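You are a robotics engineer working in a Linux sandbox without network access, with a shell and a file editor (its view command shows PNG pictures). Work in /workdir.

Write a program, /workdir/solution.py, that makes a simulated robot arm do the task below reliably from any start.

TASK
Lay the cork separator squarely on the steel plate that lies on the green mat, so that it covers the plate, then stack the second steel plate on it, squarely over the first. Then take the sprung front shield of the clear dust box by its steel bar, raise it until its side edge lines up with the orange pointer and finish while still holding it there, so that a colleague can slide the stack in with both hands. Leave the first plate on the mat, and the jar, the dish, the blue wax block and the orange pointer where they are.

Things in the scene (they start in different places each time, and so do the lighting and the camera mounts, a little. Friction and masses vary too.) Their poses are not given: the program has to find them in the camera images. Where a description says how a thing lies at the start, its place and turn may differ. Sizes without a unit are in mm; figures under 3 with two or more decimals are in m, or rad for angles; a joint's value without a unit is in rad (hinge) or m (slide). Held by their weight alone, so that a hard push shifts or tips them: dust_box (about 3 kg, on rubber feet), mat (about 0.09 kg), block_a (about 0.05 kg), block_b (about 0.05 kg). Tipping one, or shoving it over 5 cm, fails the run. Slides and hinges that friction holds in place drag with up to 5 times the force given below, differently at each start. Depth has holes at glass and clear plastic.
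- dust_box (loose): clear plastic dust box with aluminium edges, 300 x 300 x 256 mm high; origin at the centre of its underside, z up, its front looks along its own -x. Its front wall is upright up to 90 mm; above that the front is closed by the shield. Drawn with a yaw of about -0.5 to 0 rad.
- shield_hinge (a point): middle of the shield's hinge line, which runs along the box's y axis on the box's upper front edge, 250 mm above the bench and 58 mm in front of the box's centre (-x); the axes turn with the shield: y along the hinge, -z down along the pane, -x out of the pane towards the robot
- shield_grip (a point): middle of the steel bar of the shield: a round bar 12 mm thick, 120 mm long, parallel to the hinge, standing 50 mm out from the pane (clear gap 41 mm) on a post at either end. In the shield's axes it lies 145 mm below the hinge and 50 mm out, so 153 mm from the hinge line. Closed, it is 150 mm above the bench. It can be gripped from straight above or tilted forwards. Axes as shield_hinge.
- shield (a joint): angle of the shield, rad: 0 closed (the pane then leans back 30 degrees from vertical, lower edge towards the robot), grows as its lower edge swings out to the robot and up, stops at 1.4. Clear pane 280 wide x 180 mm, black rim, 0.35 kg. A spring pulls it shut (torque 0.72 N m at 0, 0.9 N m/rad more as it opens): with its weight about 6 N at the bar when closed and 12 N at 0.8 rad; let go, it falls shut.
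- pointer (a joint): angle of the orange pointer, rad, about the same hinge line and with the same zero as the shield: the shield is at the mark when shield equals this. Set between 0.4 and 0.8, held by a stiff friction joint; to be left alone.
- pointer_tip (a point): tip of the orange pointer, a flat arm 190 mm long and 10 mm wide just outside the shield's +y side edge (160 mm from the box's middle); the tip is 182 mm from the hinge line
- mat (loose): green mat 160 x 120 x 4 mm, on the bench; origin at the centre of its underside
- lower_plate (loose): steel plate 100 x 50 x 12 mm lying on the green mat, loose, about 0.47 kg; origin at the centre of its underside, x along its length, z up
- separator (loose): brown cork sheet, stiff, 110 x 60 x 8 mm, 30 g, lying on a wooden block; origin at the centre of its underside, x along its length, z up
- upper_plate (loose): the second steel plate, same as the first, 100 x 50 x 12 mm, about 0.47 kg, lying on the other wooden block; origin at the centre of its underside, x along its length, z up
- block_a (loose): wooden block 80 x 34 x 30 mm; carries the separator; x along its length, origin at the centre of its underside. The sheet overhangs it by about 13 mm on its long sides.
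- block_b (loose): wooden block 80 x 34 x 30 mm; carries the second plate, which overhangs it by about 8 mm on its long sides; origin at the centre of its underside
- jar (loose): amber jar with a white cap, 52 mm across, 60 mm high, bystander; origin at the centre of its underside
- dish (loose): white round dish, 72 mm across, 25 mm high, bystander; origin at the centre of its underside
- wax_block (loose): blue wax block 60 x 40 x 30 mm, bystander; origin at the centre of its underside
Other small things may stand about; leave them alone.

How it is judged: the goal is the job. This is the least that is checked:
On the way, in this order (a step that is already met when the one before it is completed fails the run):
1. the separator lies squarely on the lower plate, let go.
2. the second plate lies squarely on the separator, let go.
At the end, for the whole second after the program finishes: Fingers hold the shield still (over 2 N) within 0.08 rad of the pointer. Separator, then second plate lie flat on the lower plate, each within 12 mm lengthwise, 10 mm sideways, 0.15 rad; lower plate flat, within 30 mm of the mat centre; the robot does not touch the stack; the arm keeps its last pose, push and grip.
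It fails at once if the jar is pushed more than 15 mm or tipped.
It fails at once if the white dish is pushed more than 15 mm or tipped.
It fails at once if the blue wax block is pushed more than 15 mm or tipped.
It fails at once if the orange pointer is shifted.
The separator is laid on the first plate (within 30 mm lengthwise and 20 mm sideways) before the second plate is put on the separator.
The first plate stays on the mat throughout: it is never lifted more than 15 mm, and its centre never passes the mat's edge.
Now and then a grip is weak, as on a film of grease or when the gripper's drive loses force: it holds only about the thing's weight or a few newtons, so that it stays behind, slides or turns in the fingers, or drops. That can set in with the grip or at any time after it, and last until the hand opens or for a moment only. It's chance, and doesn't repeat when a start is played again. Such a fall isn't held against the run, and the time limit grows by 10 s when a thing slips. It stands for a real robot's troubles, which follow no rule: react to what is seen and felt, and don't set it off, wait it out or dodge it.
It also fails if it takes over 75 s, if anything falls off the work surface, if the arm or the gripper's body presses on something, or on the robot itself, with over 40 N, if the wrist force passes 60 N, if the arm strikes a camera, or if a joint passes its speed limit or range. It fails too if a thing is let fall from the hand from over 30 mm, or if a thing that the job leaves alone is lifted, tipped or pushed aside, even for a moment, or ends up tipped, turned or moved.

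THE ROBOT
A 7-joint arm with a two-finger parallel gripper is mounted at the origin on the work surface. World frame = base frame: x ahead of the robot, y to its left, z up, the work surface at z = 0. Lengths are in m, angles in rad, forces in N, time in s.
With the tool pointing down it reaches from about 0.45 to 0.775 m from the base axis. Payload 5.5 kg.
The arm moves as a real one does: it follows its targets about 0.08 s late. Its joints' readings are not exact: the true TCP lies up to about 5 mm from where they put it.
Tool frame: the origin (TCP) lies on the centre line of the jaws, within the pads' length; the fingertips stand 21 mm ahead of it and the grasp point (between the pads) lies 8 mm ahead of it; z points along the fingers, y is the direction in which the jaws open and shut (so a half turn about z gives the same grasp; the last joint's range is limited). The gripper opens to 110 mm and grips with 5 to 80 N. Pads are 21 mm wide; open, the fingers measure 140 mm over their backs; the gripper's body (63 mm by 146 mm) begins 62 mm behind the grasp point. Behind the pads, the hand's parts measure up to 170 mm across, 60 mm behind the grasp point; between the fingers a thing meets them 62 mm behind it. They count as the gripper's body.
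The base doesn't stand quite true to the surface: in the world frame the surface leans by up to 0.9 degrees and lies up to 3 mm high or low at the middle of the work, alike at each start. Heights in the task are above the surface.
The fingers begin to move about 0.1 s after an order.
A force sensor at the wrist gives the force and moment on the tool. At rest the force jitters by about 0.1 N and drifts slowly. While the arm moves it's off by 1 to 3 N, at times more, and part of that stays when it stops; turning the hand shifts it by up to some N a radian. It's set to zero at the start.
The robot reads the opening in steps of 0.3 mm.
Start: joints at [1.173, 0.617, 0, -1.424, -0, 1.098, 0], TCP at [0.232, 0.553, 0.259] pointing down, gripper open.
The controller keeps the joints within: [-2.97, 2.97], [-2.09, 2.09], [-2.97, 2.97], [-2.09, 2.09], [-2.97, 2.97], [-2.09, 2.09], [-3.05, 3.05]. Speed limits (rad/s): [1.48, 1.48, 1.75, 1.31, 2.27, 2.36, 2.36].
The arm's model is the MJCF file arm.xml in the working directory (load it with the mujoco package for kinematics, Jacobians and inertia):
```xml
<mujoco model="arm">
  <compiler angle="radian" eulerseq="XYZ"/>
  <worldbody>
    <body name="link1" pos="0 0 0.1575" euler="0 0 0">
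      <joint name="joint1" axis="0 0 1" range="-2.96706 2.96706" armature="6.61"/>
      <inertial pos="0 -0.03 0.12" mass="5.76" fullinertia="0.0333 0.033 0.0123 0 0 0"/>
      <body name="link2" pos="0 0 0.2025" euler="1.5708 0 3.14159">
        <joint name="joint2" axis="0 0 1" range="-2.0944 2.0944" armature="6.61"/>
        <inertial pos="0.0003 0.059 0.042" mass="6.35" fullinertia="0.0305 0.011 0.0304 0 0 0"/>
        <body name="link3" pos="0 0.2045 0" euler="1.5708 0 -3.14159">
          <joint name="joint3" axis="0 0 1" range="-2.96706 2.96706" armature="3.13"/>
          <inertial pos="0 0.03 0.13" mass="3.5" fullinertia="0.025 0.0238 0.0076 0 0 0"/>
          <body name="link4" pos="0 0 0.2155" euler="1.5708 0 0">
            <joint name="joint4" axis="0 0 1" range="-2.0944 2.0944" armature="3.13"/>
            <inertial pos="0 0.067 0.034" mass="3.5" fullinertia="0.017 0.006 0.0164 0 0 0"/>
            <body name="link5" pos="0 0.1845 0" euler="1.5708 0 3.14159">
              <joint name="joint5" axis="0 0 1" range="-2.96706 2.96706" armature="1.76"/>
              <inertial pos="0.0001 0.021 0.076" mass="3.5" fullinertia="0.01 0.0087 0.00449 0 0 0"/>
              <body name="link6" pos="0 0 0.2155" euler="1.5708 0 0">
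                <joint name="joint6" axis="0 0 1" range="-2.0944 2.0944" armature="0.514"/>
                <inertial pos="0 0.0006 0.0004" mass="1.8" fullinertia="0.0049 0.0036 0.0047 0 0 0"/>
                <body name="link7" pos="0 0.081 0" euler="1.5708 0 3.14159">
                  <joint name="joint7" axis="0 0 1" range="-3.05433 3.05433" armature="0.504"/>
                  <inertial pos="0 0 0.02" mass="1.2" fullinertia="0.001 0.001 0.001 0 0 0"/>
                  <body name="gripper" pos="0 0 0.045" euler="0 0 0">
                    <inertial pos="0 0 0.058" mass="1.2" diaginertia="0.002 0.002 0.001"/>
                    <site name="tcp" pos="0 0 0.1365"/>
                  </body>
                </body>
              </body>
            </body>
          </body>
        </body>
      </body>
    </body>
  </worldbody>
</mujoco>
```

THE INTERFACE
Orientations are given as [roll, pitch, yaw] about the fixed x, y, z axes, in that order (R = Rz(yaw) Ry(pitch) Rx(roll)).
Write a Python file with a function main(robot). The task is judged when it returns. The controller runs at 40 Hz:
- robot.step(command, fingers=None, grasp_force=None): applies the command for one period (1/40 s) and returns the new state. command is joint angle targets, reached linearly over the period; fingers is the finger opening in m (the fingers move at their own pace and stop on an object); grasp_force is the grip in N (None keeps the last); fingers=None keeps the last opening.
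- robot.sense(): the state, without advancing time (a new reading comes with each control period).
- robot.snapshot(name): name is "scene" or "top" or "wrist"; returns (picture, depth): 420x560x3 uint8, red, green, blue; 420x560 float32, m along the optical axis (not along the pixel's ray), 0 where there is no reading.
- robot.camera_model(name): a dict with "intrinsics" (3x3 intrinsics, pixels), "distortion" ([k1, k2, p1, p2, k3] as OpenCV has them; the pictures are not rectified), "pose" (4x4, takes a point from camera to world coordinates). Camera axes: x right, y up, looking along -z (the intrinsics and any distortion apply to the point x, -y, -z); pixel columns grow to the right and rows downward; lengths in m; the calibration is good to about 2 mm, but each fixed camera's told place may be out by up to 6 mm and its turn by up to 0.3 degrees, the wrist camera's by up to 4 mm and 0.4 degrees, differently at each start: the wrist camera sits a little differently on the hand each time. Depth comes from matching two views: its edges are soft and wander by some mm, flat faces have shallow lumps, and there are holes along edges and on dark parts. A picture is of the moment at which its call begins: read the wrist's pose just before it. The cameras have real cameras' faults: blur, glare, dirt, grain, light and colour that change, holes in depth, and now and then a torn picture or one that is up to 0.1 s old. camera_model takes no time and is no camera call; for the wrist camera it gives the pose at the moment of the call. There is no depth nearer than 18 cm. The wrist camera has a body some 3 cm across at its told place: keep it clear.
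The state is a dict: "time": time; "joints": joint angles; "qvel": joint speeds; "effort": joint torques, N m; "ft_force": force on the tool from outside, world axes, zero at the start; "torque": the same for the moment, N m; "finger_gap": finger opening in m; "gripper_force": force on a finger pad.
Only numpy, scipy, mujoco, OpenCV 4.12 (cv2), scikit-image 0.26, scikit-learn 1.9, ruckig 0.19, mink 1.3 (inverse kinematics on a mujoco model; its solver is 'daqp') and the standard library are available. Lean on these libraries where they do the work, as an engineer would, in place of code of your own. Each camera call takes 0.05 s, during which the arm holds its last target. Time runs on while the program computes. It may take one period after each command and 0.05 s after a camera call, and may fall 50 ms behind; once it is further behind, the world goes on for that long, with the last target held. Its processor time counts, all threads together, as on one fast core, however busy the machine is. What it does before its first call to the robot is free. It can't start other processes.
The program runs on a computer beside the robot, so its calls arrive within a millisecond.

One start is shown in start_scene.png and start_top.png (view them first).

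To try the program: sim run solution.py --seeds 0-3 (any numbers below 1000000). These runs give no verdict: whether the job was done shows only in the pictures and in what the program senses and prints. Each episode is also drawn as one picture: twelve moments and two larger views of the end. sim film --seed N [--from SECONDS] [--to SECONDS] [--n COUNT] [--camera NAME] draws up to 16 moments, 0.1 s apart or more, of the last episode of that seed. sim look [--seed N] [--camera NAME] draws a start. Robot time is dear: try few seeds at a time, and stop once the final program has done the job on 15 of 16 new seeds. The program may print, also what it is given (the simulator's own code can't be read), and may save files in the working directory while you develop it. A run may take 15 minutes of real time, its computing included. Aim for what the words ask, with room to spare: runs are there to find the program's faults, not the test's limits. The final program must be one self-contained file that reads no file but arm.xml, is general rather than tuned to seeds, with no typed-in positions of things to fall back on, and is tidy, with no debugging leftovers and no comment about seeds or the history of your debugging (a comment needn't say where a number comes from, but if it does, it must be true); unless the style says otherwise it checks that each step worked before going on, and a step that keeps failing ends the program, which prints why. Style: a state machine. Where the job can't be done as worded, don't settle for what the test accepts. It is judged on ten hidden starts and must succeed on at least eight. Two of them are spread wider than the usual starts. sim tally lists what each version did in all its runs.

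View /workdir/start_scene.png

View /workdir/start_top.png

```bash
cd /workdir; ls -la; sim --help; nproc; python -V
```

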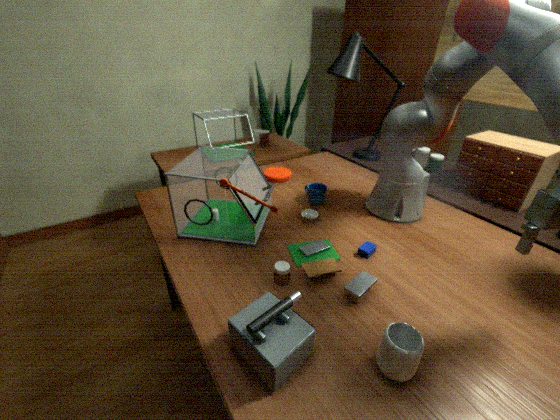

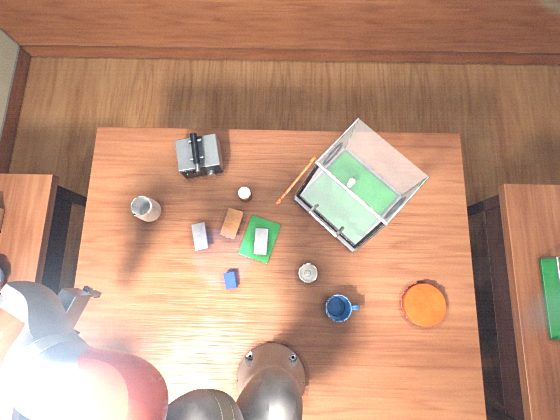

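```text
total 876
drwxr-xr-x  3 agent agent   4096 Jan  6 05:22 .
drwxr-xr-x 23 root  root    4096 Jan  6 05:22 ..
-rw-r--r--  1 agent agent   2241 Jan  1  1970 arm.xml
drwxr-xr-x  2 agent agent   4096 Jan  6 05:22 pics
-rw-r--r--  1 agent agent 512424 Jan  1  1970 start_scene.png
-rw-r--r--  1 agent agent 360989 Jan  1  1970 start_top.png
usage: sim [-h] {run,look,film,tally} ...

positional arguments:
  {run,look,film,tally}

options:
  -h, --help            show this help message and exit
4
Python 3.13.15
```

```bash
cd /workdir; for c in run look film tally; do sim $c --help; done; ls pics; sim look --seed 1; sim look --seed 2 --camera top; ls pics
```

```text
usage: sim run [-h] [--seeds SEEDS] [--film] program

positional arguments:
  program

options:
  -h, --help     show this help message and exit
  --seeds SEEDS
  --film
usage: sim look [-h] [--seed SEED] [--camera CAMERA]

options:
  -h, --help       show this help message and exit
  --seed SEED
  --camera CAMERA
usage: sim film [-h] [--seed SEED] [--from START] [--to STOP] [--n N]
                [--camera CAMERA]

options:
  -h, --help       show this help message and exit
  --seed SEED
  --from START
  --to STOP
  --n N
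  --camera CAMERA
usage: sim tally [-h] [program]

positional arguments:
  program

options:
  -h, --help  show this help message and exit
picture: /workdir/pics/look_1.png
picture: /workdir/pics/look_2.png
look_1.png
look_2.png
```

View /workdir/pics/look_1.png

View /workdir/pics/look_2.png

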